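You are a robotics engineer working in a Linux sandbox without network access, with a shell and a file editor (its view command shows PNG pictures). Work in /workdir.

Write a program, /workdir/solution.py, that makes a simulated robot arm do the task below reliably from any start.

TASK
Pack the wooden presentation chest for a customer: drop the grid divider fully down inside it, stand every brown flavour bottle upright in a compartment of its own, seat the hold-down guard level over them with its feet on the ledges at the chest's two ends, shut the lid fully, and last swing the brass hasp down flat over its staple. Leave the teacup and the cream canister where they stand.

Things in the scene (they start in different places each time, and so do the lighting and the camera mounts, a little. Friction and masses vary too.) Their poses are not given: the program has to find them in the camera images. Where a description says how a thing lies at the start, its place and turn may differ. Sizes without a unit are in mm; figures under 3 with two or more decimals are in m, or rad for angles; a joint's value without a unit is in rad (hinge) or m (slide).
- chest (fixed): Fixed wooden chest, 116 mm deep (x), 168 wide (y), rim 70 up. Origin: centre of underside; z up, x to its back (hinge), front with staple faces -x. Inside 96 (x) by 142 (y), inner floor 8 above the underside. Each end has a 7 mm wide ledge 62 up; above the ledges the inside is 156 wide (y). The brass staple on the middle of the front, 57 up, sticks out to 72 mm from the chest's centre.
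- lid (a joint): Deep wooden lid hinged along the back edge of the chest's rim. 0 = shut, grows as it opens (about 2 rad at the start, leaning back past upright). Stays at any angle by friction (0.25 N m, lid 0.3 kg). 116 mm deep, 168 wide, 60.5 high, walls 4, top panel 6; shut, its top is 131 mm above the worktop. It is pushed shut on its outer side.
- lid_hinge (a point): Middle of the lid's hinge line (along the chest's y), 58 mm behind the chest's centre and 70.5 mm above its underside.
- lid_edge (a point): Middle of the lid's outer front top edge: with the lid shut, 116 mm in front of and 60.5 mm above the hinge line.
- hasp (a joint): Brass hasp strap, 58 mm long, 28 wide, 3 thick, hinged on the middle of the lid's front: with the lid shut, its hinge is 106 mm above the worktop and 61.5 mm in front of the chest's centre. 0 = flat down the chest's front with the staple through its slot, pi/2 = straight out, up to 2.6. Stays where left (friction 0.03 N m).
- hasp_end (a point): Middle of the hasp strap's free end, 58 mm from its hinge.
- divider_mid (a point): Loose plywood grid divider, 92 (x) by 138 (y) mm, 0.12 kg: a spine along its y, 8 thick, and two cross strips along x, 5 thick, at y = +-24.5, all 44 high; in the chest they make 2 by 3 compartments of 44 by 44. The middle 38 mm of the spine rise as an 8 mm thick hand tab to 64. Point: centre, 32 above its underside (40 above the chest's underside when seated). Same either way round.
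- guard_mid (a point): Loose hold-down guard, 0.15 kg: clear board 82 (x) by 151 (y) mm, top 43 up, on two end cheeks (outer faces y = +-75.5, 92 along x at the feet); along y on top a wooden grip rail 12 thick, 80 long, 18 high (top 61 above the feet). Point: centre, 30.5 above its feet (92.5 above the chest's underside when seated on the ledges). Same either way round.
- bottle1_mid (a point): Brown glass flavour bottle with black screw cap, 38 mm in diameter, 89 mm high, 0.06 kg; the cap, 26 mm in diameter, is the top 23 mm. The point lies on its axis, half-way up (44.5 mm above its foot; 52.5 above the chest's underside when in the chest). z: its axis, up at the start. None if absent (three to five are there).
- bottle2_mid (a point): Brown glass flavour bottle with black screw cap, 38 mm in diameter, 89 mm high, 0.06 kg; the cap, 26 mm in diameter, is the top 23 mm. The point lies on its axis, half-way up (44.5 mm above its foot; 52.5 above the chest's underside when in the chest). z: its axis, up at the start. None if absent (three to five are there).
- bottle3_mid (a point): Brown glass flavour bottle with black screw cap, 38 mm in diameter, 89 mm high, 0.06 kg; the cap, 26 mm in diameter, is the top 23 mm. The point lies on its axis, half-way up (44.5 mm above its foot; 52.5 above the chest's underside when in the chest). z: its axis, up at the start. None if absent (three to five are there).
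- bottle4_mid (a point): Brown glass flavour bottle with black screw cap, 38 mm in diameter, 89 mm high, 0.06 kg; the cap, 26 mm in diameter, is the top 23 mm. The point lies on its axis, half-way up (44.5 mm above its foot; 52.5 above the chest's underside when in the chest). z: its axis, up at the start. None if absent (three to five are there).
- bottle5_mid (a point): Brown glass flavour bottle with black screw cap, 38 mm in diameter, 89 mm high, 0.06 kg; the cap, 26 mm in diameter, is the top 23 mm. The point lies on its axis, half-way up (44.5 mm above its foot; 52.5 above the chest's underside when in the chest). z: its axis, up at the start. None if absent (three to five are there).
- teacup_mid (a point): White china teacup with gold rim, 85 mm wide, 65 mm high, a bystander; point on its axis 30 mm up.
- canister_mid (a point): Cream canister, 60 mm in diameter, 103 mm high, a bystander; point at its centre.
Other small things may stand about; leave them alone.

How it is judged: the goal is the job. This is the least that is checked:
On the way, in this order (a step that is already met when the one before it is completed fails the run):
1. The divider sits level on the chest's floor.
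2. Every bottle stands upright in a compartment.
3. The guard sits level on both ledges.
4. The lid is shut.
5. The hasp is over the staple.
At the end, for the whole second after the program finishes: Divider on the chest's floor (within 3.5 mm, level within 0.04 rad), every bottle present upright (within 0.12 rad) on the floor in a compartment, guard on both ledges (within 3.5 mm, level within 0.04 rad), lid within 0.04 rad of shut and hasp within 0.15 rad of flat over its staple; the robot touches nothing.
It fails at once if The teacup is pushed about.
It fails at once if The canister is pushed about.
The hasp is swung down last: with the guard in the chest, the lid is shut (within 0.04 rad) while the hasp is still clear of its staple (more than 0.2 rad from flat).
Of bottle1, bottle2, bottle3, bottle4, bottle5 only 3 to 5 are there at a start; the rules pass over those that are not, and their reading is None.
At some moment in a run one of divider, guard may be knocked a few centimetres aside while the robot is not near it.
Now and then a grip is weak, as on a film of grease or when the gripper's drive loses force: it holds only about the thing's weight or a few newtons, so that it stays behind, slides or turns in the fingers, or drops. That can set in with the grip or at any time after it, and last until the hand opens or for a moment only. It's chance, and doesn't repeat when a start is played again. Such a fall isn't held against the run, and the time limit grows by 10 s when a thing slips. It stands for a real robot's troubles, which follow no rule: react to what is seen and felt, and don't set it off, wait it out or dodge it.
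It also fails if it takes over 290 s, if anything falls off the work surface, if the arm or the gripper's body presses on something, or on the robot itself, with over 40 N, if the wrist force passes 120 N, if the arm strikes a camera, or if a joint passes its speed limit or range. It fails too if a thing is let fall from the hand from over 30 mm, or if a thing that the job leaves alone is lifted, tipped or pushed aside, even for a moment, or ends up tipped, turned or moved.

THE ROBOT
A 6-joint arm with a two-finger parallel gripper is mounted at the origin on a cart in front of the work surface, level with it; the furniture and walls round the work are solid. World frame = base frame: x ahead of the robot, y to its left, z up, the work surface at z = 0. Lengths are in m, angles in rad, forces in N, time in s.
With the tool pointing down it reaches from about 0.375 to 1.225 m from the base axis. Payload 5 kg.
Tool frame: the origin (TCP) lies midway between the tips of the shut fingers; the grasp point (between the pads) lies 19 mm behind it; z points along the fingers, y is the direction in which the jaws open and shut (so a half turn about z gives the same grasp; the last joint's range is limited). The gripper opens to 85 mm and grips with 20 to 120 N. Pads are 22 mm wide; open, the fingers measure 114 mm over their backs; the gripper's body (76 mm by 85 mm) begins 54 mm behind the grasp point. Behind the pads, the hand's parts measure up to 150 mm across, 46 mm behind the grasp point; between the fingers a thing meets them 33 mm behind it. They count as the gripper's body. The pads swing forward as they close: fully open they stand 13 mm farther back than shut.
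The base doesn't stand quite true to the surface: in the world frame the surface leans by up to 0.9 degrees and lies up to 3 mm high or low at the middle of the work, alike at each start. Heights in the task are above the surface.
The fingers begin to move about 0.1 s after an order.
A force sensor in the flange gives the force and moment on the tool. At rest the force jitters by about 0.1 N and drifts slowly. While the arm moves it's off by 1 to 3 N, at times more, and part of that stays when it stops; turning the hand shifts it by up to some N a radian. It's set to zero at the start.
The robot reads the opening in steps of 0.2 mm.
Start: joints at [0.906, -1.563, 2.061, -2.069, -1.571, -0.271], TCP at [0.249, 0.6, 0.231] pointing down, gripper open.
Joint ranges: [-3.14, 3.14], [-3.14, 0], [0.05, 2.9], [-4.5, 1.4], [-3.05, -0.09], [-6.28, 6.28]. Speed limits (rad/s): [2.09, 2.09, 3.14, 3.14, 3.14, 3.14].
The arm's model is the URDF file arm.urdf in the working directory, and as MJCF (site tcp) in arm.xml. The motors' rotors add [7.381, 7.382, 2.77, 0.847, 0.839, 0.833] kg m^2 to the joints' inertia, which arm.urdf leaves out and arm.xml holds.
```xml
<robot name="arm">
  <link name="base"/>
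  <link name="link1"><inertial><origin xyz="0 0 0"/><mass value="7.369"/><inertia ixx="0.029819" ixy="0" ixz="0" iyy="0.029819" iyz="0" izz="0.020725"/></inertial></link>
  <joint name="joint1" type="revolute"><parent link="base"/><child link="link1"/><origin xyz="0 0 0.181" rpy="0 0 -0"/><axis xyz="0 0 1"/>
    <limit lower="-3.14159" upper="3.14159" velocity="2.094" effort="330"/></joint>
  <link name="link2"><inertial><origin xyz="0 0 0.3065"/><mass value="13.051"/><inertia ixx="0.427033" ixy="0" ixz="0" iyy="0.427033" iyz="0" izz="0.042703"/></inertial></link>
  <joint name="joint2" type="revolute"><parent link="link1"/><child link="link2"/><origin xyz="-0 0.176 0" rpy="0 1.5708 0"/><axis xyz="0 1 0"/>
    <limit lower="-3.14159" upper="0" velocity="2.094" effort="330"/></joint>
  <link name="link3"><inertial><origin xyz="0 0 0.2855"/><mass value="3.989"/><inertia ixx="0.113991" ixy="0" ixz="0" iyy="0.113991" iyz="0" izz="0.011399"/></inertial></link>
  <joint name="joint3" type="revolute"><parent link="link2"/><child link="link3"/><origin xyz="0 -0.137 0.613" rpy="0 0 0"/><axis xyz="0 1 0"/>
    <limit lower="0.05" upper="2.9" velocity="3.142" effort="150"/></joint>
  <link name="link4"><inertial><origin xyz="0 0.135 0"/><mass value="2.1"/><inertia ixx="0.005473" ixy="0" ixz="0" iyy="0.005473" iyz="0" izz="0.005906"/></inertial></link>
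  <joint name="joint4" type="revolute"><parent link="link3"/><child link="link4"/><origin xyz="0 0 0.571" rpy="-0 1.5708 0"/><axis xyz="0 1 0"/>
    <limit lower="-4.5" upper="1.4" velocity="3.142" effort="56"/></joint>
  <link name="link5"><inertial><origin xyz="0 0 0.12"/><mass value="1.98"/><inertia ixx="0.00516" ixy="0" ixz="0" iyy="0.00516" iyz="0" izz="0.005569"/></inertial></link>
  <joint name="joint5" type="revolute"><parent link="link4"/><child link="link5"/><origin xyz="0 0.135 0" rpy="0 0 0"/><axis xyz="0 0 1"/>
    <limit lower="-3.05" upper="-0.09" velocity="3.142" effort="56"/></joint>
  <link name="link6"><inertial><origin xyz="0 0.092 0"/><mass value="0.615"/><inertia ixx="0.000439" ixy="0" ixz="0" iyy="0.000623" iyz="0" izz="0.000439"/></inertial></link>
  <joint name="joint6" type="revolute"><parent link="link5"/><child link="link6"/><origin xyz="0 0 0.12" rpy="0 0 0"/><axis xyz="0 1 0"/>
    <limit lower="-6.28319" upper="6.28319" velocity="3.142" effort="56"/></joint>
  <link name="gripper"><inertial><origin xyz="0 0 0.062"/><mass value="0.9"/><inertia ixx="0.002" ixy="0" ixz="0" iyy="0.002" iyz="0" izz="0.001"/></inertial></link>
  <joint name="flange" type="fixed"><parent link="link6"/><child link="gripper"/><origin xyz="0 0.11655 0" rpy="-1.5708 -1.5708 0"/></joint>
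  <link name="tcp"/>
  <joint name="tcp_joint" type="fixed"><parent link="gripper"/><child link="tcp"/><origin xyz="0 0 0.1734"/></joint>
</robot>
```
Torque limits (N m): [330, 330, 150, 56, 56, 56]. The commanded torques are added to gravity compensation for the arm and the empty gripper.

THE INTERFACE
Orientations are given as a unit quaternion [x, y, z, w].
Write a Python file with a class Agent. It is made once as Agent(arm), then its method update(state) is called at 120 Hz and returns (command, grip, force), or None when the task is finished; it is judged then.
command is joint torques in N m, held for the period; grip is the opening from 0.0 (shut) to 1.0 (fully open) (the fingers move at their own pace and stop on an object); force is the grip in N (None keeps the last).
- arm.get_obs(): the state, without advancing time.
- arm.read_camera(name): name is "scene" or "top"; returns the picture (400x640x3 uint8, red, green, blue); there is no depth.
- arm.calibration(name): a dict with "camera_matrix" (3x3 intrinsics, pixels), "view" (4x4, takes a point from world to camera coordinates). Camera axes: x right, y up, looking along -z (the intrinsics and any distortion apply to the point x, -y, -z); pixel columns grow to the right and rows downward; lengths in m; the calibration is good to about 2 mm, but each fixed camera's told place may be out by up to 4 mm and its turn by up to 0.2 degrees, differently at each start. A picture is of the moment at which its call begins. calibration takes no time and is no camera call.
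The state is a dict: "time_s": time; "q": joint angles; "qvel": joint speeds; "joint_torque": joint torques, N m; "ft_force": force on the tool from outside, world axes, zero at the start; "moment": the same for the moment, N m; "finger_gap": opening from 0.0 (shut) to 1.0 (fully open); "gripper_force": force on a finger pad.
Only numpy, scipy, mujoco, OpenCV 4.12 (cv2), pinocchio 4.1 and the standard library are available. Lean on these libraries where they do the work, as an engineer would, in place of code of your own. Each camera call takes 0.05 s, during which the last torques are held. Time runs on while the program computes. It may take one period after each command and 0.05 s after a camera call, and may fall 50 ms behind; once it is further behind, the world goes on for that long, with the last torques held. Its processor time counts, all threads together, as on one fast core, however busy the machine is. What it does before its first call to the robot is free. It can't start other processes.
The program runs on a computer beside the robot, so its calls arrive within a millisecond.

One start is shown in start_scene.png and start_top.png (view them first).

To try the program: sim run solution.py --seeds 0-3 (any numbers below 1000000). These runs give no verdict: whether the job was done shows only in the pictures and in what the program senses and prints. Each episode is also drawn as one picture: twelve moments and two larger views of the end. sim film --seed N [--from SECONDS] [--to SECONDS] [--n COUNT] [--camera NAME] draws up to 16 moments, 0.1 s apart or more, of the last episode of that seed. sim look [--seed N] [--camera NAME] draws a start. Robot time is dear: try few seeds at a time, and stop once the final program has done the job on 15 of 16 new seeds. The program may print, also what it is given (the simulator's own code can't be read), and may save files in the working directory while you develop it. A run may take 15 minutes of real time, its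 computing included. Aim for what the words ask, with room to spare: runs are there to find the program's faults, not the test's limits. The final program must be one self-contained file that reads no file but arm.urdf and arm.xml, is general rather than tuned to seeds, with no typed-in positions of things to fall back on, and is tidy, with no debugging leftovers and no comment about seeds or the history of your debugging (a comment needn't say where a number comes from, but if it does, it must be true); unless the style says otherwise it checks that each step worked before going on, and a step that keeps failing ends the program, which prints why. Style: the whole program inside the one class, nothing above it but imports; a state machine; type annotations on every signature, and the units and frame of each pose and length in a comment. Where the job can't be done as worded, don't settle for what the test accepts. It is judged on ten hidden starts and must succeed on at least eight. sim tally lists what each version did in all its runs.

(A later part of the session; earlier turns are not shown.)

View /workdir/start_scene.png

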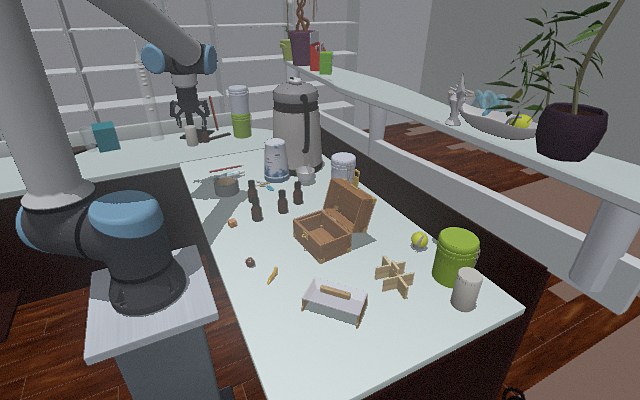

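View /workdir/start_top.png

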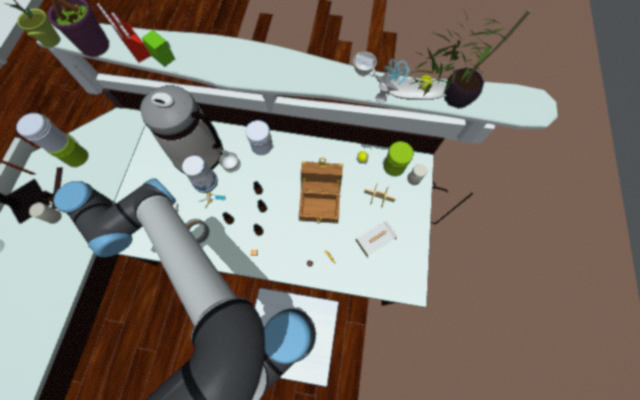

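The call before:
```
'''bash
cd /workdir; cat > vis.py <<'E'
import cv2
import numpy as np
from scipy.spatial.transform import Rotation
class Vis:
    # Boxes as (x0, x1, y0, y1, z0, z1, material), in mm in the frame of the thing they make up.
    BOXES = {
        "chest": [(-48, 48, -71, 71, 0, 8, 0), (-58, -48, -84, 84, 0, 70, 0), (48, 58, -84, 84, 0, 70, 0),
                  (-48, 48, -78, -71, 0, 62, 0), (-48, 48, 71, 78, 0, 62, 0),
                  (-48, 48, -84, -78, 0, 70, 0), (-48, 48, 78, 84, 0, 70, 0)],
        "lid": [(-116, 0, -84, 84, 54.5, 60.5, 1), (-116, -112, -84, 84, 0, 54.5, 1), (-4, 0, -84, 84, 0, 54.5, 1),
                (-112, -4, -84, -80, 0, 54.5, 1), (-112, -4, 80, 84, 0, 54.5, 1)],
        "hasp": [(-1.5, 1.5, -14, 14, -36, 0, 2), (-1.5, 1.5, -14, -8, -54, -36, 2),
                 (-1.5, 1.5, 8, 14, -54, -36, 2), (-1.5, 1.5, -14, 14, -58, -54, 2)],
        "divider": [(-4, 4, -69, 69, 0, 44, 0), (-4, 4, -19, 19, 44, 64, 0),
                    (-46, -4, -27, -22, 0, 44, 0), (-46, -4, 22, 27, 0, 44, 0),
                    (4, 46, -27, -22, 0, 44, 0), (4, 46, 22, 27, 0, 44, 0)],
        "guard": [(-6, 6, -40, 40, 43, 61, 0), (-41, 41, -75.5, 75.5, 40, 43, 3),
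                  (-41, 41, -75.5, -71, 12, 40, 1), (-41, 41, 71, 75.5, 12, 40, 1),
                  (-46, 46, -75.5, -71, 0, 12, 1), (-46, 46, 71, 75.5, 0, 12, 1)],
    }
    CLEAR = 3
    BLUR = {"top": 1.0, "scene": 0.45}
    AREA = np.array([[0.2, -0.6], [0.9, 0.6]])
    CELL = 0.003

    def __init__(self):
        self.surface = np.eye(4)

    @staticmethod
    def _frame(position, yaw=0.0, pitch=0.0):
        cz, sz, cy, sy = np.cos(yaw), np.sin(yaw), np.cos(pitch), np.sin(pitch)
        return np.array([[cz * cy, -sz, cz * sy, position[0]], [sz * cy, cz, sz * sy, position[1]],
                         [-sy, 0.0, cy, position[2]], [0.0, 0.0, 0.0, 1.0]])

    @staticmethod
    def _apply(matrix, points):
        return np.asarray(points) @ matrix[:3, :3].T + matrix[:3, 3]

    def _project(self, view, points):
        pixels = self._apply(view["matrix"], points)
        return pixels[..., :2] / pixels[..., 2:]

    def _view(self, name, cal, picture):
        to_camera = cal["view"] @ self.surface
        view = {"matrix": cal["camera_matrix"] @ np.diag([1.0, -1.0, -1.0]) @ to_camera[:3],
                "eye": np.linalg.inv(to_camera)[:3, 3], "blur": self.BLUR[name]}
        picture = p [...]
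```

View /workdir/pics/a.png

```text
0 chest [0.836 0.57  0.507]
      [ 0.53  -0.03   0.004 -0.224  1.931  1.914] [-0.006  0.     0.004 -0.074 -0.069  0.414] [0.987 0.957] t 0.74 0.25
0 divider [0.797 0.469 0.371]
      [ 0.481 -0.331 -0.001  0.644  0.     0.   ] [-0.001 -0.001 -0.001  0.054  0.     0.   ] [0.973 0.958] t 0.34 0.03
0 guard [0.674 0.391 0.359]
      [ 0.65  -0.218 -0.001  1.483  0.     0.   ] [-0.003  0.001 -0.001  0.108  0.     0.   ] [0.946 0.898] t 0.59 0.07
0 bottle [0.649 0.645 0.634 0.586 0.539 0.445 0.406 0.404]
      [0.405 0.393 0.044 0.    0.    0.   ] [-0.002 -0.     0.     0.     0.     0.   ] [0.948 0.866] t 0.02 0.01
      [0.498 0.287 0.044 0.    0.    0.   ] [-0.002 -0.001  0.     0.     0.     0.   ] [0.949 0.914] t 0.02 0.02
      [0.41  0.19  0.044 0.    0.    0.   ] [-0.003  0.001  0.     0.     0.     0.   ] [0.951 0.91 ] t 0.02 0.03
      [0.613 0.227 0.044 0.    0.    0.   ] [-0.004 -0.001  0.     0.     0.     0.   ] [0.944 0.902] t 0.02 0.04
      [ 0.888 -0.492  0.044  0.     0.     0.   ] [ 0.01  -0.003  0.     0.     0.     0.   ] [0.979 0.994] t 0.02 0.06
1 chest [0.799 0.532 0.408]
      [ 0.528  0.004 -0.003  0.189  1.869  1.593] [ 0.001  0.004 -0.003 -0.111 -0.131  0.093] [0.954 0.962] t 0.72 0.32
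1 divider [0.714 0.455 0.327]
      [ 0.364 -0.401 -0.008  0.298  0.     0.   ] [ 0.005 -0.005 -0.008  0.101  0.     0.   ] [0.919 0.952] t 0.33 0.09
1 guard [0.688 0.375 0.351]
      [ 0.461 -0.244 -0.004  2.829  0.     0.   ] [ 0.003  0.002 -0.004  0.08   0.     0.   ] [0.932 0.951] t 0.59 0.07
1 bottle [0.69  0.665 0.664 0.637 0.611 0.535 0.518 0.459]
      [0.591 0.146 0.044 0.    0.    0.   ] [0.004 0.002 0.    0.    0.    0.   ] [0.961 0.536] t 0.02 0.01
      [0.509 0.141 0.044 0.    0.    0.   ] [0.003 0.    0.    0.    0.    0.   ] [0.935 0.695] t 0.02 0.02
      [0.521 0.345 0.044 0.    0.    0.   ] [0.003 0.    0.    0.    0.    0.   ] [0.942 0.834] t 0.02 0.04
      [0.426 0.365 0.044 0.    0.    0.   ] [0.004 0.002 0.    0.    0.    0.   ] [0.926 0.896] t 0.02 0.05
      [0.479 0.255 0.044 0.    0.    0.   ] [0.006 0.    0.    0.    0.    0.   ] [0.905 0.891] t 0.02 0.07
      [ 0.887 -0.486  0.044  0.     0.     0.   ] [ 0.009 -0.     0.     0.     0.     0.   ] [0.972 0.979] t 0.02 0.08
      [ 0.766 -0.286  0.044  0.     0.     0.   ] [0.005 0.005 0.    0.    0.    0.   ] [0.954 0.665] t 0.02 0.10
2 chest [0.823 0.396 0.326]
      [ 0.453 -0.044  0.002 -0.182  1.923  1.723] [ 0.001 -0.002  0.002 -0.032 -0.077  0.223] [0.966 0.949] t 0.73 0.20
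2 divider [0.776 0.471 0.369]
      [ 0.462 -0.326 -0.002  1.391  0.     0.   ] [-0.005  0.001 -0.002  0.017  0.     0.   ] [0.955 0.94 ] t 0.33 0.06
2 guard [0.643 0.363 0.361]
      [ 0.58  -0.244  0.002  0.641  0.     0.   ] [-0.007  0.002  0.002  0.052  0.     0.   ] [0.963 0.841] t 0.59 0.09
2 bottle [0.839 0.684 0.671 0.61  0.593 0.489 0.476 0.414]
      [0.655 0.29  0.044 0.    0.    0.   ] [-0.007 -0.004  0.     0.     0.     0.   ] [0.941 0.789] t 0.02 0.02
      [0.499 0.217 0.044 0.    0.    0.   ] [-0.007  0.001  0.     0.     0.     0.   ] [0.921 0.898] t 0.02 0.04
      [0.512 0.109 0.044 0.    0.    0.   ] [-0.006  0.001  0.     0.     0.     0.   ] [0.928 0.897] t 0.02 0.06
      [0.582 0.227 0.044 0.    0.    0.   ] [-0.005 -0.001  0.     0.     0.     0.   ] [0.903 0.836] t 0.02 0.08
      [0.431 0.242 0.044 0.    0.    0.   ] [-0.003 -0.001  0.     0.     0.     0.   ] [0.919 0.895] t 0.02 0.10
3 chest [0.797 0.562 0.371]
      [ 0.489 -0.019 -0.001  0.025  1.841  1.585] [ 0.001  0.005 -0.001 -0.125 -0.159  0.085] [0.976 0.96 ] t 0.73 0.27
3 divider [0.764 0.473 0.352]
      [ 0.62  -0.23  -0.001  0.234  0.     0.   ] [-0.003  0.001 -0.001  0.038  0.     0.   ] [0.961 0.943] t 0.33 0.04
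3 guard [0.651 0.391 0.349]
      [ 0.457 -0.41  -0.004  1.105  0.     0.   ] [-0.001  0.001 -0.004 -0.073  0.     0.   ] [0.954 0.858] t 0.58 0.09
3 bottle [0.627 0.605 0.596 0.567 0.55  0.49  0.447 0.436]
      [0.682 0.2   0.044 0.    0.    0.   ] [-0.001 -0.001  0.     0.     0.     0.   ] [0.933 0.   ] t 0.02 0.01
      [0.465 0.341 0.044 0.    0.    0.   ] [-0.002 -0.001  0.     0.     0.     0.   ] [0.947 0.927] t 0.02 0.02
      [0.498 0.128 0.044 0.    0.    0.   ] [-0.002 -0.001  0.     0.     0.     0.   ] [0.935 0.892] t 0.02 0.03
      [0.576 0.211 0.044 0.    0.    0.   ] [-0.002  0.001  0.     0.     0.     0.   ] [0.938 0.897] t 0.02 0.04
      [0.444 0.246 0.044 0.    0.    0.   ] [-0.002 -0.     0.     0.     0.     0.   ] [0.923 0.916] t 0.02 0.05
4 chest [0.866 0.378 0.308]
      [ 0.49   0.033  0.003 -0.195  1.901  1.81 ] [-0.004  0.003  0.003 -0.045 -0.099  0.31 ] [0.983 0.955] t 0.72 0.34
4 divider [0.632 0.47  0.353]
      [ 0.411 -0.19  -0.001  2.762  0.     0.   ] [-0.002  0.002 -0.001  0.013  0.     0.   ] [0.916 0.97 ] t 0.32 0.05
4 guard [0.675 0.386 0.36 ]
      [ 0.577 -0.394 -0.004  1.367  0.     0.   ] [-0.001  0.002 -0.004 -0.007  0.     0.   ] [0.933 0.884] t 0.58 0.07
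4 bottle [0.62  0.613 0.61  0.573 0.563 0.452 0.451 0.442]
      [0.373 0.29  0.044 0.    0.    0.   ] [-0.001  0.002  0.     0.     0.     0.   ] [0.941 0.939] t 0.02 0.01
      [0.49  0.177 0.044 0.    0.    0.   ] [-0.001  0.     0.     0.     0.     0.   ] [0.948 0.921] t 0.02 0.02
      [0.579 0.359 0.044 0.    0.    0.   ] [0.001 0.002 0.    0.    0.    0.   ] [0.946 0.803] t 0.02 0.03
      [0.63  0.252 0.044 0.    0.    0.   ] [-0.002 -0.     0.     0.     0.     0.   ] [0.944 0.934] t 0.02 0.05
      [ 0.884 -0.492  0.044  0.     0.     0.   ] [ 0.009 -0.     0.     0.     0.     0.   ] [0.971 0.982] t 0.02 0.07
5 chest [0.859 0.302 0.28 ]
      [ 0.459  0.02   0.    -0.106  1.833  2.394] [ 0.001 -0.004  0.     0.044 -0.167  0.894] [0.972 0.955] t 0.72 0.33
5 divider [0.668 0.48  0.405]
      [ 0.45  -0.316 -0.003  1.833  0.     0.   ] [ 0.001  0.002 -0.003  0.066  0.     0.   ] [0.89  0.932] t 0.33 0.08
5 guard [0.68  0.382 0.317]
      [ 0.561 -0.2    0.001  2.546  0.     0.   ] [ 0.001  0.001  0.001 -0.006  0.     0.   ] [0.885 0.894] t 0.59 0.06
5 bottle [0.64  0.588 0.553 0.514 0.509 0.463 0.438 0.434]
      [0.519 0.144 0.044 0.    0.    0.   ] [ 0.001 -0.     0.     0.     0.     0.   ] [0.944 0.927] t 0.02 0.01
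      [0.66  0.244 0.044 0.    0.    0.   ] [-0.002 -0.002  0.     0.     0.     0.   ] [0.928 0.   ] t 0.02 0.02
      [0.46  0.247 0.044 0.    0.    0.   ] [-0.001 -0.002  0.     0.     0.     0.   ] [0.942 0.93 ] t 0.02 0.03
      [ 0.761 -0.297  0.044  0.     0.     0.   ] [-0. -0.  0.  0.  0.  0.] [0.936 0.89 ] t 0.02 0.03
      [ 0.889 -0.492  0.044  0.     0.     0.   ] [0.011 0.    0.    0.    0.    0.   ] [0.972 0.989] t 0.02 0.05
6 chest [0.849 0.552 0.508]
      [ 0.509 -0.014  0.004 -0.062  1.957  1.718] [-0.006  0.001  0.004 -0.062 -0.043  0.218] [0.978 0.962] t 0.74 0.20
6 divider [0.726 0.476 0.296]
      [ 0.454 -0.324  0.001  2.375  0.     0.   ] [-0.004  0.     0.001  0.019  0.     0.   ] [0.968 0.933] t 0.33 0.03
6 guard [0.637 0.388 0.318]
      [ 0.297 -0.318 -0.002  1.675  0.     0.   ] [-0.002 -0.    -0.002  0.105  0.     0.   ] [0.93  0.875] t 0.59 0.07
6 bottle [0.548 0.538 0.533 0.526 0.464 0.446 0.421 0.412]
      [0.532 0.281 0.044 0.    0.    0.   ] [-0.001 -0.001  0.     0.     0.     0.   ] [0.977 0.898] t 0.02 0.01
      [0.463 0.297 0.044 0.    0.    0.   ] [-0.001 -0.     0.     0.     0.     0.   ] [0.98  0.897] t 0.02 0.02
      [0.365 0.285 0.044 0.    0.    0.   ] [-0.  0.  0.  0.  0.  0.] [0.968 0.921] t 0.02 0.02
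      [0.596 0.195 0.044 0.    0.    0.   ] [-0.003  0.     0.     0.     0.     0.   ] [0.981 0.961] t 0.02 0.03
7 chest [0.766 0.289 0.273]
      [ 0.547  0.032 -0.001 -0.129  1.876  2.276] [-0.01   0.002 -0.001  0.021 -0.124  0.776] [0.98  0.921] t 0.75 0.33
7 divider [0.709 0.474 0.279]
      [ 0.603 -0.385 -0.007  2.662  0.     0.   ] [-0.002  0.002 -0.007 -0.087  0.     0.   ] [0.931 0.955] t 0.33 0.05
7 guard [0.609 0.372 0.286]
      [ 0.437 -0.208 -0.001  0.906  0.     0.   ] [-0.003  0.002 -0.001 -0.075  0.     0.   ] [0.966 0.756] t 0.57 0.05
7 bottle [0.633 0.615 0.599 0.586 0.553 0.547 0.508 0.451]
      [0.678 0.219 0.044 0.    0.    0.   ] [-0.002  0.003  0.     0.     0.     0.   ] [0.953 0.973] t 0.02 0.01
      [0.424 0.199 0.044 0.    0.    0.   ] [0.002 0.001 0.    0.    0.    0.   ] [0.954 0.927] t 0.02 0.02
      [0.457 0.286 0.044 0.    0.    0.   ] [-0.004 -0.002  0.     0.     0.     0.   ] [0.949 0.935] t 0.02 0.03
      [0.492 0.223 0.044 0.    0.    0.   ] [-0.002 -0.002  0.     0.     0.     0.   ] [0.939 0.933] t 0.02 0.05
      [0.573 0.226 0.044 0.    0.    0.   ] [-0.005 -0.002  0.     0.     0.     0.   ] [0.953 0.932] t 0.02 0.06
      [ 0.776 -0.288  0.044  0.     0.     0.   ] [0.006 0.003 0.    0.    0.    0.   ] [0.967 0.962] t 0.02 0.08
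      [ 0.689 -0.428  0.044  0.     0.     0.   ] [-0.003 -0.002  0.     0.     0.     0.   ] [0.81  0.891] t 0.02 0.10
8 chest [0.818 0.398 0.288]
      [ 0.442 -0.005  0.002  0.118  1.921  1.616] [ 0.002 -0.002  0.002 -0.032 -0.079  0.116] [0.985 0.955] t 0.71 0.27
8 divider [0.775 0.48  0.269]
      [ 0.461 -0.279 -0.     2.822  0.     0.   ] [-0.     0.    -0.     0.073  0.     0.   ] [0.91  0.957] t 0.31 0.03
8 guard [0.673 0.39  0.32 ]
      [ 0.32  -0.346 -0.002 -0.047  0.     0.   ] [ 0.003 -0.001 -0.002 -0.047  0.     0.   ] [0.931 0.929] t 0.57 0.08
8 bottle [0.677 0.591 0.582 0.498 0.475 0.457 0.454 0.434]
      [0.376 0.32  0.044 0.    0.    0.   ] [0.005 0.002 0.    0.    0.    0.   ] [0.936 0.926] t 0.02 0.02
      [0.486 0.311 0.044 0.    0.    0.   ] [0.004 0.002 0.    0.    0.    0.   ] [0.945 0.906] t 0.02 0.03
      [0.535 0.228 0.044 0.    0.    0.   ] [ 0.002 -0.003  0.     0.     0.     0.   ] [0.934 0.944] t 0.02 0.04
9 chest [0.786 0.432 0.408]
      [0.49  0.023 0.004 0.112 1.946 1.812] [-0.01   0.002  0.004 -0.038 -0.054  0.312] [0.956 0.948] t 0.73 0.31
9 divider [0.674 0.486 0.276]
      [ 0.487 -0.245 -0.001  0.241  0.     0.   ] [-0.004  0.001 -0.001  0.045  0.     0.   ] [0.94  0.941] t 0.33 0.05
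9 guard [0.681 0.372 0.363]
      [ 0.328 -0.309 -0.     2.008  0.     0.   ] [-0.001 -0.    -0.     0.044  0.     0.   ] [0.93  0.913] t 0.58 0.04
9 bottle [0.655 0.617 0.609 0.541 0.502 0.452 0.438 0.408]
      [0.433 0.392 0.044 0.    0.    0.   ] [-0.004 -0.001  0.     0.     0.     0.   ] [0.916 0.748] t 0.02 0.02
      [0.503 0.246 0.044 0.    0.    0.   ] [-0.009 -0.006  0.     0.     0.     0.   ] [0.93  0.884] t 0.02 0.04
      [0.574 0.181 0.044 0.    0.    0.   ] [-0.007 -0.002  0.     0.     0.     0.   ] [0.947 0.888] t 0.02 0.06
      [ 0.767 -0.292  0.044  0.     0.     0.   ] [-0.     0.008  0.     0.     0.     0.   ] [0.935 0.698] t 0.02 0.08
      [ 0.673 -0.386  0.044  0.     0.     0.   ] [-0.007 -0.002  0.     0.     0.     0.   ] [0.828 0.925] t 0.02 0.10
10 chest [0.826 0.461 0.408]
      [ 0.498 -0.037  0.004 -0.168  1.887  1.929] [-0.002 -0.001  0.004 -0.018 -0.113  0.429] [0.979 0.965] t 0.71 0.22
10 divider [0.781 0.466 0.356]
      [ 0.595 -0.31   0.001  2.067  0.     0.   ] [-0.001 -0.001  0.001 -0.093  0.     0.   ] [0.931 0.967] t 0.32 0.04
10 guard [0.748 0.367 0.361]
      [ 0.341 -0.296 -0.002  1.785  0.     0.   ] [ 0.003  0.001 -0.002  0.018  0.     0.   ] [0.943 0.893] t 0.58 0.06
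10 bottle [0.578 0.521 0.497 0.487 0.443 0.436 0.425 0.425]
      [0.757 0.499 0.044 0.    0.    0.   ] [ 0.002 -0.002  0.     0.     0.     0.   ] [0.943 0.172] t 0.02 0.02
      [ 0.891 -0.489  0.044  0.     0.     0.   ] [ 0.013 -0.003  0.     0.     0.     0.   ] [0.966 0.984] t 0.02 0.04
11 chest [0.854 0.573 0.404]
      [ 0.427  0.055  0.001 -0.218  1.847  1.954] [ 0.002  0.001  0.001 -0.068 -0.153  0.454] [0.942 0.951] t 0.73 0.26
11 divider [0.838 0.47  0.404]
      [ 0.349 -0.402 -0.004  0.987  0.     0.   ] [ 0.002  0.003 -0.004  0.006  0.     0.   ] [0.953 0.956] t 0.33 0.06
11 guard [0.705 0.382 0.356]
      [ 0.543 -0.334 -0.003  1.292  0.     0.   ] [ 0.004  0.002 -0.003 -0.082  0.     0.   ] [0.939 0.862] t 0.60 0.06
11 bottle [0.85  0.803 0.669 0.537 0.459 0.455 0.452 0.397]
      [0.52  0.342 0.044 0.    0.    0.   ] [0.002 0.003 0.    0.    0.    0.   ] [0.969 0.949] t 0.02 0.02
      [0.451 0.343 0.044 0.    0.    0.   ] [0.002 0.001 0.    0.    0.    0.   ] [0.972 0.916] t 0.02 0.03
      [0.39  0.254 0.044 0.    0.    0.   ] [ 0.001 -0.001  0.     0.     0.     0.   ] [0.965 0.932] t 0.02 0.04
      [ 0.882 -0.491  0.044  0.     0.     0.   ] [0.004 0.001 0.    0.    0.    0.   ] [0.979 0.987] t 0.02 0.04
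12 chest [0.737 0.426 0.303]
      [ 0.476  0.169 -0.002 -0.154  1.866  1.539] [-0.    -0.005 -0.002 -0.004 -0.134  0.039] [0.98  0.896] t 0.73 0.33
12 divider [0.684 0.471 0.238]
      [ 0.611 -0.177 -0.005  0.988  0.     0.   ] [ 0.    -0.    -0.005  0.007  0.     0.   ] [0.927 0.941] t 0.33 0.05
12 guard [0.667 0.378 0.283]
      [ 0.505 -0.256 -0.004  0.394  0.     0.   ] [-0.001  0.002 -0.004  0.001  0.     0.   ] [0.951 0.889] t 0.58 0.10
12 bottle [0.593 0.591 0.534 0.518 0.501 0.458 0.449 0.435]
      [0.607 0.333 0.044 0.    0.    0.   ] [-0.001  0.     0.     0.     0.     0.   ] [0.93 0.  ] t 0.02 0.01
      [0.296 0.313 0.044 0.    0.    0.   ] [ 0.    -0.002  0.     0.     0.     0.   ] [0.946 0.927] t 0.02 0.02
      [ 0.668 -0.401  0.044  0.     0.     0.   ] [ 0.006 -0.005  0.     0.     0.     0.   ] [0.863 0.814] t 0.02 0.04
      [ 0.77  -0.29   0.044  0.     0.     0.   ] [0.009 0.004 0.    0.    0.    0.   ] [0.949 0.864] t 0.02 0.07
      [ 0.888 -0.491  0.044  0.     0.     0.   ] [ 0.01  -0.002  0.     0.     0.     0.   ] [0.974 0.986] t 0.02 0.09
13 chest [0.818 0.533 0.315]
      [ 0.535  0.055  0.003 -0.117  1.852  1.902] [-0.004 -0.005  0.003  0.033 -0.148  0.402] [0.979 0.963] t 0.72 0.33
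13 divider [0.735 0.482 0.39 ]
      [ 0.385 -0.198 -0.001  0.902  0.     0.   ] [-0.004  0.003 -0.001 -0.08   0.     0.   ] [0.98  0.945] t 0.33 0.05
13 guard [0.706 0.385 0.346]
      [ 0.553 -0.262  0.001  2.871  0.     0.   ] [-0.004  0.002  0.001 -0.074  0.     0.   ] [0.964 0.912] t 0.58 0.09
13 bottle [0.671 0.555 0.551 0.538 0.528 0.516 0.465 0.455]
      [0.3   0.339 0.044 0.    0.    0.   ] [0.001 0.003 0.    0.    0.    0.   ] [0.976 0.943] t 0.02 0.01
      [0.565 0.356 0.044 0.    0.    0.   ] [0.005 0.002 0.    0.    0.    0.   ] [0.938 0.753] t 0.02 0.03
      [0.368 0.299 0.044 0.    0.    0.   ] [-0.003 -0.001  0.     0.     0.     0.   ] [0.949 0.892] t 0.02 0.04
      [0.495 0.303 0.044 0.    0.    0.   ] [-0.002  0.003  0.     0.     0.     0.   ] [0.942 0.885] t 0.02 0.05
      [0.558 0.23  0.044 0.    0.    0.   ] [-0.002 -0.001  0.     0.     0.     0.   ] [0.954 0.898] t 0.02 0.06
      [0.77  0.506 0.044 0.    0.    0.   ] [0.018 0.008 0.    0.    0.    0.   ] [0.952 0.774] t 0.02 0.08
14 chest [0.867 0.599 0.46 ]
      [ 0.534 -0.039 -0.001  0.149  1.89   1.694] [ 0.001 -0.    -0.001 -0.001 -0.11   0.194] [0.981 0.944] t 0.72 0.27
14 divider [0.753 0.466 0.369]
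      [ 0.531 -0.319 -0.004  0.524  0.     0.   ] [ 0.004  0.002 -0.004 -0.065  0.     0.   ] [0.944 0.954] t 0.32 0.03
14 guard [0.711 0.38  0.351]
      [ 0.401 -0.245 -0.002 -0.025  0.     0.   ] [-0.003  0.004 -0.002 -0.025  0.     0.   ] [0.949 0.913] t 0.57 0.10
14 bottle [0.688 0.609 0.605 0.573 0.565 0.548 0.493 0.474]
      [0.368 0.222 0.044 0.    0.    0.   ] [0.    0.006 0.    0.    0.    0.   ] [0.909 0.922] t 0.02 0.02
      [0.645 0.209 0.044 0.    0.    0.   ] [0.001 0.002 0.    0.    0.    0.   ] [0.939 0.944] t 0.02 0.02
      [0.503 0.108 0.044 0.    0.    0.   ] [0.003 0.    0.    0.    0.    0.   ] [0.937 0.91 ] t 0.02 0.04
      [0.741 0.49  0.044 0.    0.    0.   ] [ 0.001 -0.005  0.     0.     0.     0.   ] [ 0.948 -0.009] t 0.02 0.06
      [0.416 0.28  0.044 0.    0.    0.   ] [-0.003 -0.002  0.     0.     0.     0.   ] [0.932 0.887] t 0.02 0.07
      [0.58  0.295 0.044 0.    0.    0.   ] [0.002 0.001 0.    0.    0.    0.   ] [0.942 0.861] t 0.02 0.08
15 chest [0.88  0.345 0.321]
      [ 0.475  0.021 -0.001 -0.207  1.909  1.688] [-0.001  0.003 -0.001 -0.057 -0.091  0.188] [0.968 0.957] t 0.72 0.27
15 divider [0.778 0.473 0.405]
      [ 0.542 -0.213 -0.005  2.412  0.     0.   ] [ 0.003  0.003 -0.005  0.056  0.     0.   ] [0.9   0.967] t 0.33 0.05
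15 guard [0.526 0.362 0.339]
      [ 0.393 -0.343 -0.005  1.503  0.     0.   ] [-0.002  0.002 -0.005 -0.067  0.     0.   ] [0.953 0.823] t 0.57 0.07
15 bottle [0.522 0.511 0.501 0.482 0.459 0.449 0.448 0.425]
      [0.52  0.353 0.044 0.    0.    0.   ] [0.005 0.002 0.    0.    0.    0.   ] [0.943 0.901] t 0.02 0.01
      [0.644 0.154 0.044 0.    0.    0.   ] [-0.     0.001  0.     0.     0.     0.   ] [0.954 0.   ] t 0.02 0.02
      [ 0.887 -0.489  0.044  0.     0.     0.   ] [ 0.006 -0.003  0.     0.     0.     0.   ] [0.979 0.987] t 0.02 0.03
16 chest [0.82  0.523 0.512]
      [ 0.53  -0.025  0.003 -0.081  1.904  1.742] [-0.006 -0.001  0.003 -0.081 -0.096  0.242] [0.967 0.945] t 0.71 0.24
16 divider [0.692 0.473 0.324]
      [ 0.469 -0.351  0.001  1.299  0.     0.   ] [-0.001  0.003  0.001 -0.075  0.     0.   ] [0.921 0.932] t 0.32 0.05
16 guard [0.631 0.401 0.321]
      [ 0.377 -0.212  0.003  1.008  0.     0.   ] [-0.003 -0.002  0.003  0.027  0.     0.   ] [0.949 0.838] t 0.58 0.06
16 bottle [0.631 0.61  0.596 0.59  0.539 0.533 0.501 0.494]
      [0.521 0.336 0.044 0.    0.    0.   ] [ 0.003 -0.     0.     0.     0.     0.   ] [0.939 0.893] t 0.02 0.01
      [0.404 0.362 0.044 0.    0.    0.   ] [-0.     0.002  0.     0.     0.     0.   ] [0.924 0.849] t 0.02 0.02
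      [0.488 0.251 0.044 0.    0.    0.   ] [0.003 0.002 0.    0.    0.    0.   ] [0.938 0.878] t 0.02 0.04
      [0.436 0.128 0.044 0.    0.    0.   ] [0.002 0.002 0.    0.    0.    0.   ] [0.932 0.877] t 0.02 0.05
      [0.394 0.234 0.044 0.    0.    0.   ] [0.005 0.003 0.    0.    0.    0.   ] [0.921 0.887] t 0.02 0.06
      [ 0.762 -0.294  0.044  0.     0.     0.   ] [-0.002  0.006  0.     0.     0.     0.   ] [0.913 0.603] t 0.02 0.08
      [ 0.744 -0.346  0.044  0.     0.     0.   ] [ 0.004 -0.004  0.     0.     0.     0.   ] [0.94  0.628] t 0.02 0.10
17 chest [0.794 0.413 0.332]
      [ 0.421  0.04   0.002 -0.066  1.868  1.562] [ 0.005  0.001  0.002 -0.066 -0.132  0.062] [0.943 0.945] t 0.71 0.33
17 divider [0.773 0.48  0.329]
      [ 0.491 -0.383 -0.001  0.982  0.     0.   ] [ 0.003 -0.002 -0.001  0.     0.     0.   ] [0.916 0.944] t 0.33 0.04
17 guard [0.665 0.379 0.307]
      [ 0.457 -0.165 -0.001  0.116  0.     0.   ] [ 0.002  0.    -0.001  0.116  0.     0.   ] [0.873 0.935] t 0.57 0.09
17 bottle [0.671 0.616 0.613 0.541 0.533 0.448 0.443 0.401]
      [0.38  0.199 0.044 0.    0.    0.   ] [0.006 0.001 0.    0.    0.    0.   ] [0.944 0.919] t 0.02 0.02
      [0.355 0.342 0.044 0.    0.    0.   ] [0.002 0.003 0.    0.    0.    0.   ] [0.973 0.916] t 0.02 0.03
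      [0.52  0.337 0.044 0.    0.    0.   ] [0.002 0.001 0.    0.    0.    0.   ] [0.977 0.884] t 0.02 0.04
      [0.405 0.28  0.044 0.    0.    0.   ] [0.001 0.001 0.    0.    0.    0.   ] [0.979 0.912] t 0.02 0.05
      [ 0.886 -0.487  0.044  0.     0.     0.   ] [0.008 0.002 0.    0.    0.    0.   ] [0.968 0.984] t 0.02 0.07
18 chest [0.901 0.445 0.422]
      [ 0.43   0.09  -0.003 -0.192  1.935  1.713] [ 0.002  0.    -0.003 -0.042 -0.065  0.213] [0.987 0.957] t 0.69 0.21
18 divider [0.807 0.462 0.377]
      [ 0.523 -0.167 -0.008  1.35   0.     0.   ] [ 0.005  0.001 -0.008 -0.024  0.     0.   ] [0.926 0.956] t 0.31 0.05
18 guard [0.634 0.378 0.314]
      [ 0.481 -0.331  0.     1.232  0.     0.   ] [0.002 0.002 0.    0.054 0.    0.   ] [0.924 0.816] t 0.56 0.08
18 bottle [0.673 0.668 0.648 0.619 0.584 0.508 0.435 0.43 ]
      [0.52  0.209 0.044 0.    0.    0.   ] [-0.004 -0.001  0.     0.     0.     0.   ] [0.945 0.58 ] t 0.02 0.02
      [0.554 0.352 0.044 0.    0.    0.   ] [0.003 0.004 0.    0.    0.    0.   ] [0.93  0.932] t 0.02 0.04
      [0.426 0.361 0.044 0.    0.    0.   ] [0.004 0.001 0.    0.    0.    0.   ] [0.924 0.846] t 0.02 0.05
      [0.646 0.288 0.044 0.    0.    0.   ] [0.002 0.    0.    0.    0.    0.   ] [0.952 0.   ] t 0.02 0.05
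      [0.431 0.261 0.044 0.    0.    0.   ] [ 0. -0.  0.  0.  0.  0.] [0.945 0.856] t 0.02 0.06
      [ 0.888 -0.487  0.044  0.     0.     0.   ] [ 0.01  -0.004  0.     0.     0.     0.   ] [0.975 0.979] t 0.02 0.08
19 chest [0.801 0.47  0.427]
      [ 0.513  0.024 -0.005 -0.199  1.886  2.11 ] [-0.005 -0.003 -0.005  0.101 -0.114  0.61 ] [0.982 0.969] t 0.70 0.32
19 divider [0.731 0.451 0.244]
      [ 0.484 -0.392 -0.013  0.404  0.     0.   ] [ 0.002  0.001 -0.013  0.011  0.     0.   ] [0.967 0.957] t 0.31 0.08
19 guard [0.607 0.365 0.284]
      [ 0.527 -0.194 -0.005  1.594  0.     0.   ] [-0.     0.001 -0.005  0.024  0.     0.   ] [0.951 0.86 ] t 0.56 0.09
19 bottle [0.632 0.566 0.546 0.531 0.529 0.522 0.497 0.481]
      [0.293 0.34  0.044 0.    0.    0.   ] [-0.003 -0.002  0.     0.     0.     0.   ] [0.929 0.955] t 0.02 0.01
      [0.591 0.361 0.044 0.    0.    0.   ] [-0.005 -0.002  0.     0.     0.     0.   ] [0.964 0.761] t 0.02 0.03
      [0.474 0.164 0.044 0.    0.    0.   ] [-0.005 -0.001  0.     0.     0.     0.   ] [0.946 0.908] t 0.02 0.04
      [0.555 0.243 0.044 0.    0.    0.   ] [-0.005 -0.003  0.     0.     0.     0.   ] [0.937 0.922] t 0.02 0.05
      [ 0.766 -0.285  0.044  0.     0.     0.   ] [-0.001  0.003  0.     0.     0.     0.   ] [0.928 0.646] t 0.02 0.07
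      [0.425 0.338 0.044 0.    0.    0.   ] [-0.006 -0.004  0.     0.     0.     0.   ] [0.93  0.899] t 0.02 0.09
20 chest [0.835 0.345 0.309]
      [ 0.549 -0.071  0.002 -0.004  1.854  1.904] [ 0.001  0.001  0.002 -0.004 -0.146  0.404] [0.955 0.962] t 0.72 0.31
20 divider [0.756 0.455 0.357]
      [ 0.423 -0.307  0.001  0.877  0.     0.   ] [-0.002  0.002  0.001  0.091  0.     0.   ] [0.968 0.956] t 0.33 0.04
20 guard [0.655 0.462 0.375]
      [ 0.613 -0.35   0.001  2.692  0.     0.   ] [-0.004 -0.002  0.001 -0.057  0.     0.   ] [0.948 0.945] t 0.58 0.05
20 bottle [0.715 0.689 0.682 0.677 0.636 0.48  0.478 0.455]
      [0.484 0.266 0.044 0.    0.    0.   ] [ 0.002 -0.001  0.     0.     0.     0.   ] [0.975 0.854] t 0.02 0.01
      [0.462 0.336 0.044 0.    0.    0.   ] [ 0.001 -0.     0.     0.     0.     0.   ] [0.928 0.836] t 0.02 0.01
      [0.46  0.183 0.044 0.    0.    0.   ] [-0.001 -0.     0.     0.     0.     0.   ] [0.961 0.912] t 0.02 0.02
      [0.755 0.496 0.044 0.    0.    0.   ] [0.    0.001 0.    0.    0.    0.   ] [ 0.929 -0.062] t 0.02 0.03
      [0.398 0.276 0.044 0.    0.    0.   ] [ 0.003 -0.     0.     0.     0.     0.   ] [0.973 0.897] t 0.02 0.05
21 chest [0.775 0.323 0.242]
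      [ 0.55   0.014  0.006 -0.189  1.922  1.909] [-0.01  -0.004  0.006 -0.039 -0.078  0.409] [0.964 0.964] t 0.71 0.16
21 divider [0.7   0.474 0.364]
      [ 0.519 -0.183  0.001  0.66   0.     0.   ] [-0.002 -0.003  0.001  0.071  0.     0.   ] [0.964 0.942] t 0.31 0.04
21 guard [0.554 0.37  0.342]
      [ 0.389 -0.357 -0.003  1.282  0.     0.   ] [-0.003  0.003 -0.003  0.104  0.     0.   ] [0.96  0.863] t 0.57 0.08
21 bottle [0.545 0.535 0.532 0.528 0.519 0.484 0.463 0.451]
      [0.443 0.371 0.044 0.    0.    0.   ] [-0.     0.002  0.     0.     0.     0.   ] [0.935 0.818] t 0.02 0.01
      [ 0.766 -0.288  0.044  0.     0.     0.   ] [-0.001  0.006  0.     0.     0.     0.   ] [0.941 0.556] t 0.02 0.03
      [ 0.674 -0.362  0.044  0.     0.     0.   ] [-0.    -0.005  0.     0.     0.     0.   ] [0.834 0.878] t 0.02 0.06
      [0.523 0.286 0.044 0.    0.    0.   ] [-0.004 -0.005  0.     0.     0.     0.   ] [0.913 0.847] t 0.02 0.07
      [0.446 0.119 0.044 0.    0.    0.   ] [0.    0.002 0.    0.    0.    0.   ] [0.945 0.886] t 0.02 0.08
22 chest [0.799 0.281 0.276]
      [ 0.547 -0.087 -0.002  0.058  1.903  1.917] [-0.001 -0.003 -0.002  0.058 -0.097  0.417] [0.98  0.946] t 0.71 0.21
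22 divider [0.585 0.495 0.252]
      [ 0.435 -0.265 -0.004  3.006  0.     0.   ] [-0.002  0.002 -0.004  0.06   0.     0.   ] [0.953 0.95 ] t 0.33 0.04
22 guard [0.673 0.386 0.348]
      [ 0.612 -0.273 -0.002  1.661  0.     0.   ] [-0.002 -0.    -0.002  0.091  0.     0.   ] [0.965 0.902] t 0.57 0.09
22 bottle [0.683 0.633 0.621 0.581 0.504 0.441 0.423 0.42 ]
      [0.523 0.18  0.044 0.    0.    0.   ] [-0.004  0.     0.     0.     0.     0.   ] [0.937 0.934] t 0.02 0.01
      [0.539 0.296 0.044 0.    0.    0.   ] [-0.003 -0.004  0.     0.     0.     0.   ] [0.942 0.883] t 0.02 0.03
      [0.461 0.343 0.044 0.    0.    0.   ] [-0.003 -0.002  0.     0.     0.     0.   ] [0.943 0.908] t 0.02 0.04
      [0.362 0.238 0.044 0.    0.    0.   ] [-0.003 -0.005  0.     0.     0.     0.   ] [0.939 0.939] t 0.02 0.05
      [ 0.882 -0.494  0.044  0.     0.     0.   ] [ 0.004 -0.002  0.     0.     0.     0.   ] [0.906 0.986] t 0.02 0.07
23 chest [0.849 0.485 0.442]
      [ 0.517 -0.097  0.003 -0.184  1.92   1.847] [-0.007  0.002  0.003 -0.034 -0.08   0.347] [0.965 0.953] t 0.71 0.24
23 divider [0.855 0.472 0.378]
      [ 0.523 -0.363  0.001  2.332  0.     0.   ] [-0.001  0.     0.001 -0.024  0.     0.   ] [0.967 0.971] t 0.32 0.03
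23 guard [0.689 0.374 0.371]
      [ 0.349 -0.313 -0.002  1.21   0.     0.   ] [-0.001  0.002 -0.002  0.032  0.     0.   ] [0.967 0.856] t 0.57 0.03
23 bottle [0.799 0.794 0.736 0.714 0.692 0.491 0.47  0.434]
      [0.503 0.171 0.044 0.    0.    0.   ] [-0.006  0.     0.     0.     0.     0.   ] [0.947 0.924] t 0.02 0.02
      [0.611 0.321 0.044 0.    0.    0.   ] [-0.006 -0.003  0.     0.     0.     0.   ] [0.962 0.853] t 0.02 0.04
      [0.569 0.148 0.044 0.    0.    0.   ] [-0.006  0.001  0.     0.     0.     0.   ] [0.95  0.917] t 0.02 0.05
      [0.425 0.389 0.044 0.    0.    0.   ] [-0.003 -0.001  0.     0.     0.     0.   ] [0.97  0.912] t 0.02 0.06
      [0.335 0.258 0.044 0.    0.    0.   ] [-0.003 -0.     0.     0.     0.     0.   ] [0.97  0.923] t 0.02 0.08
```

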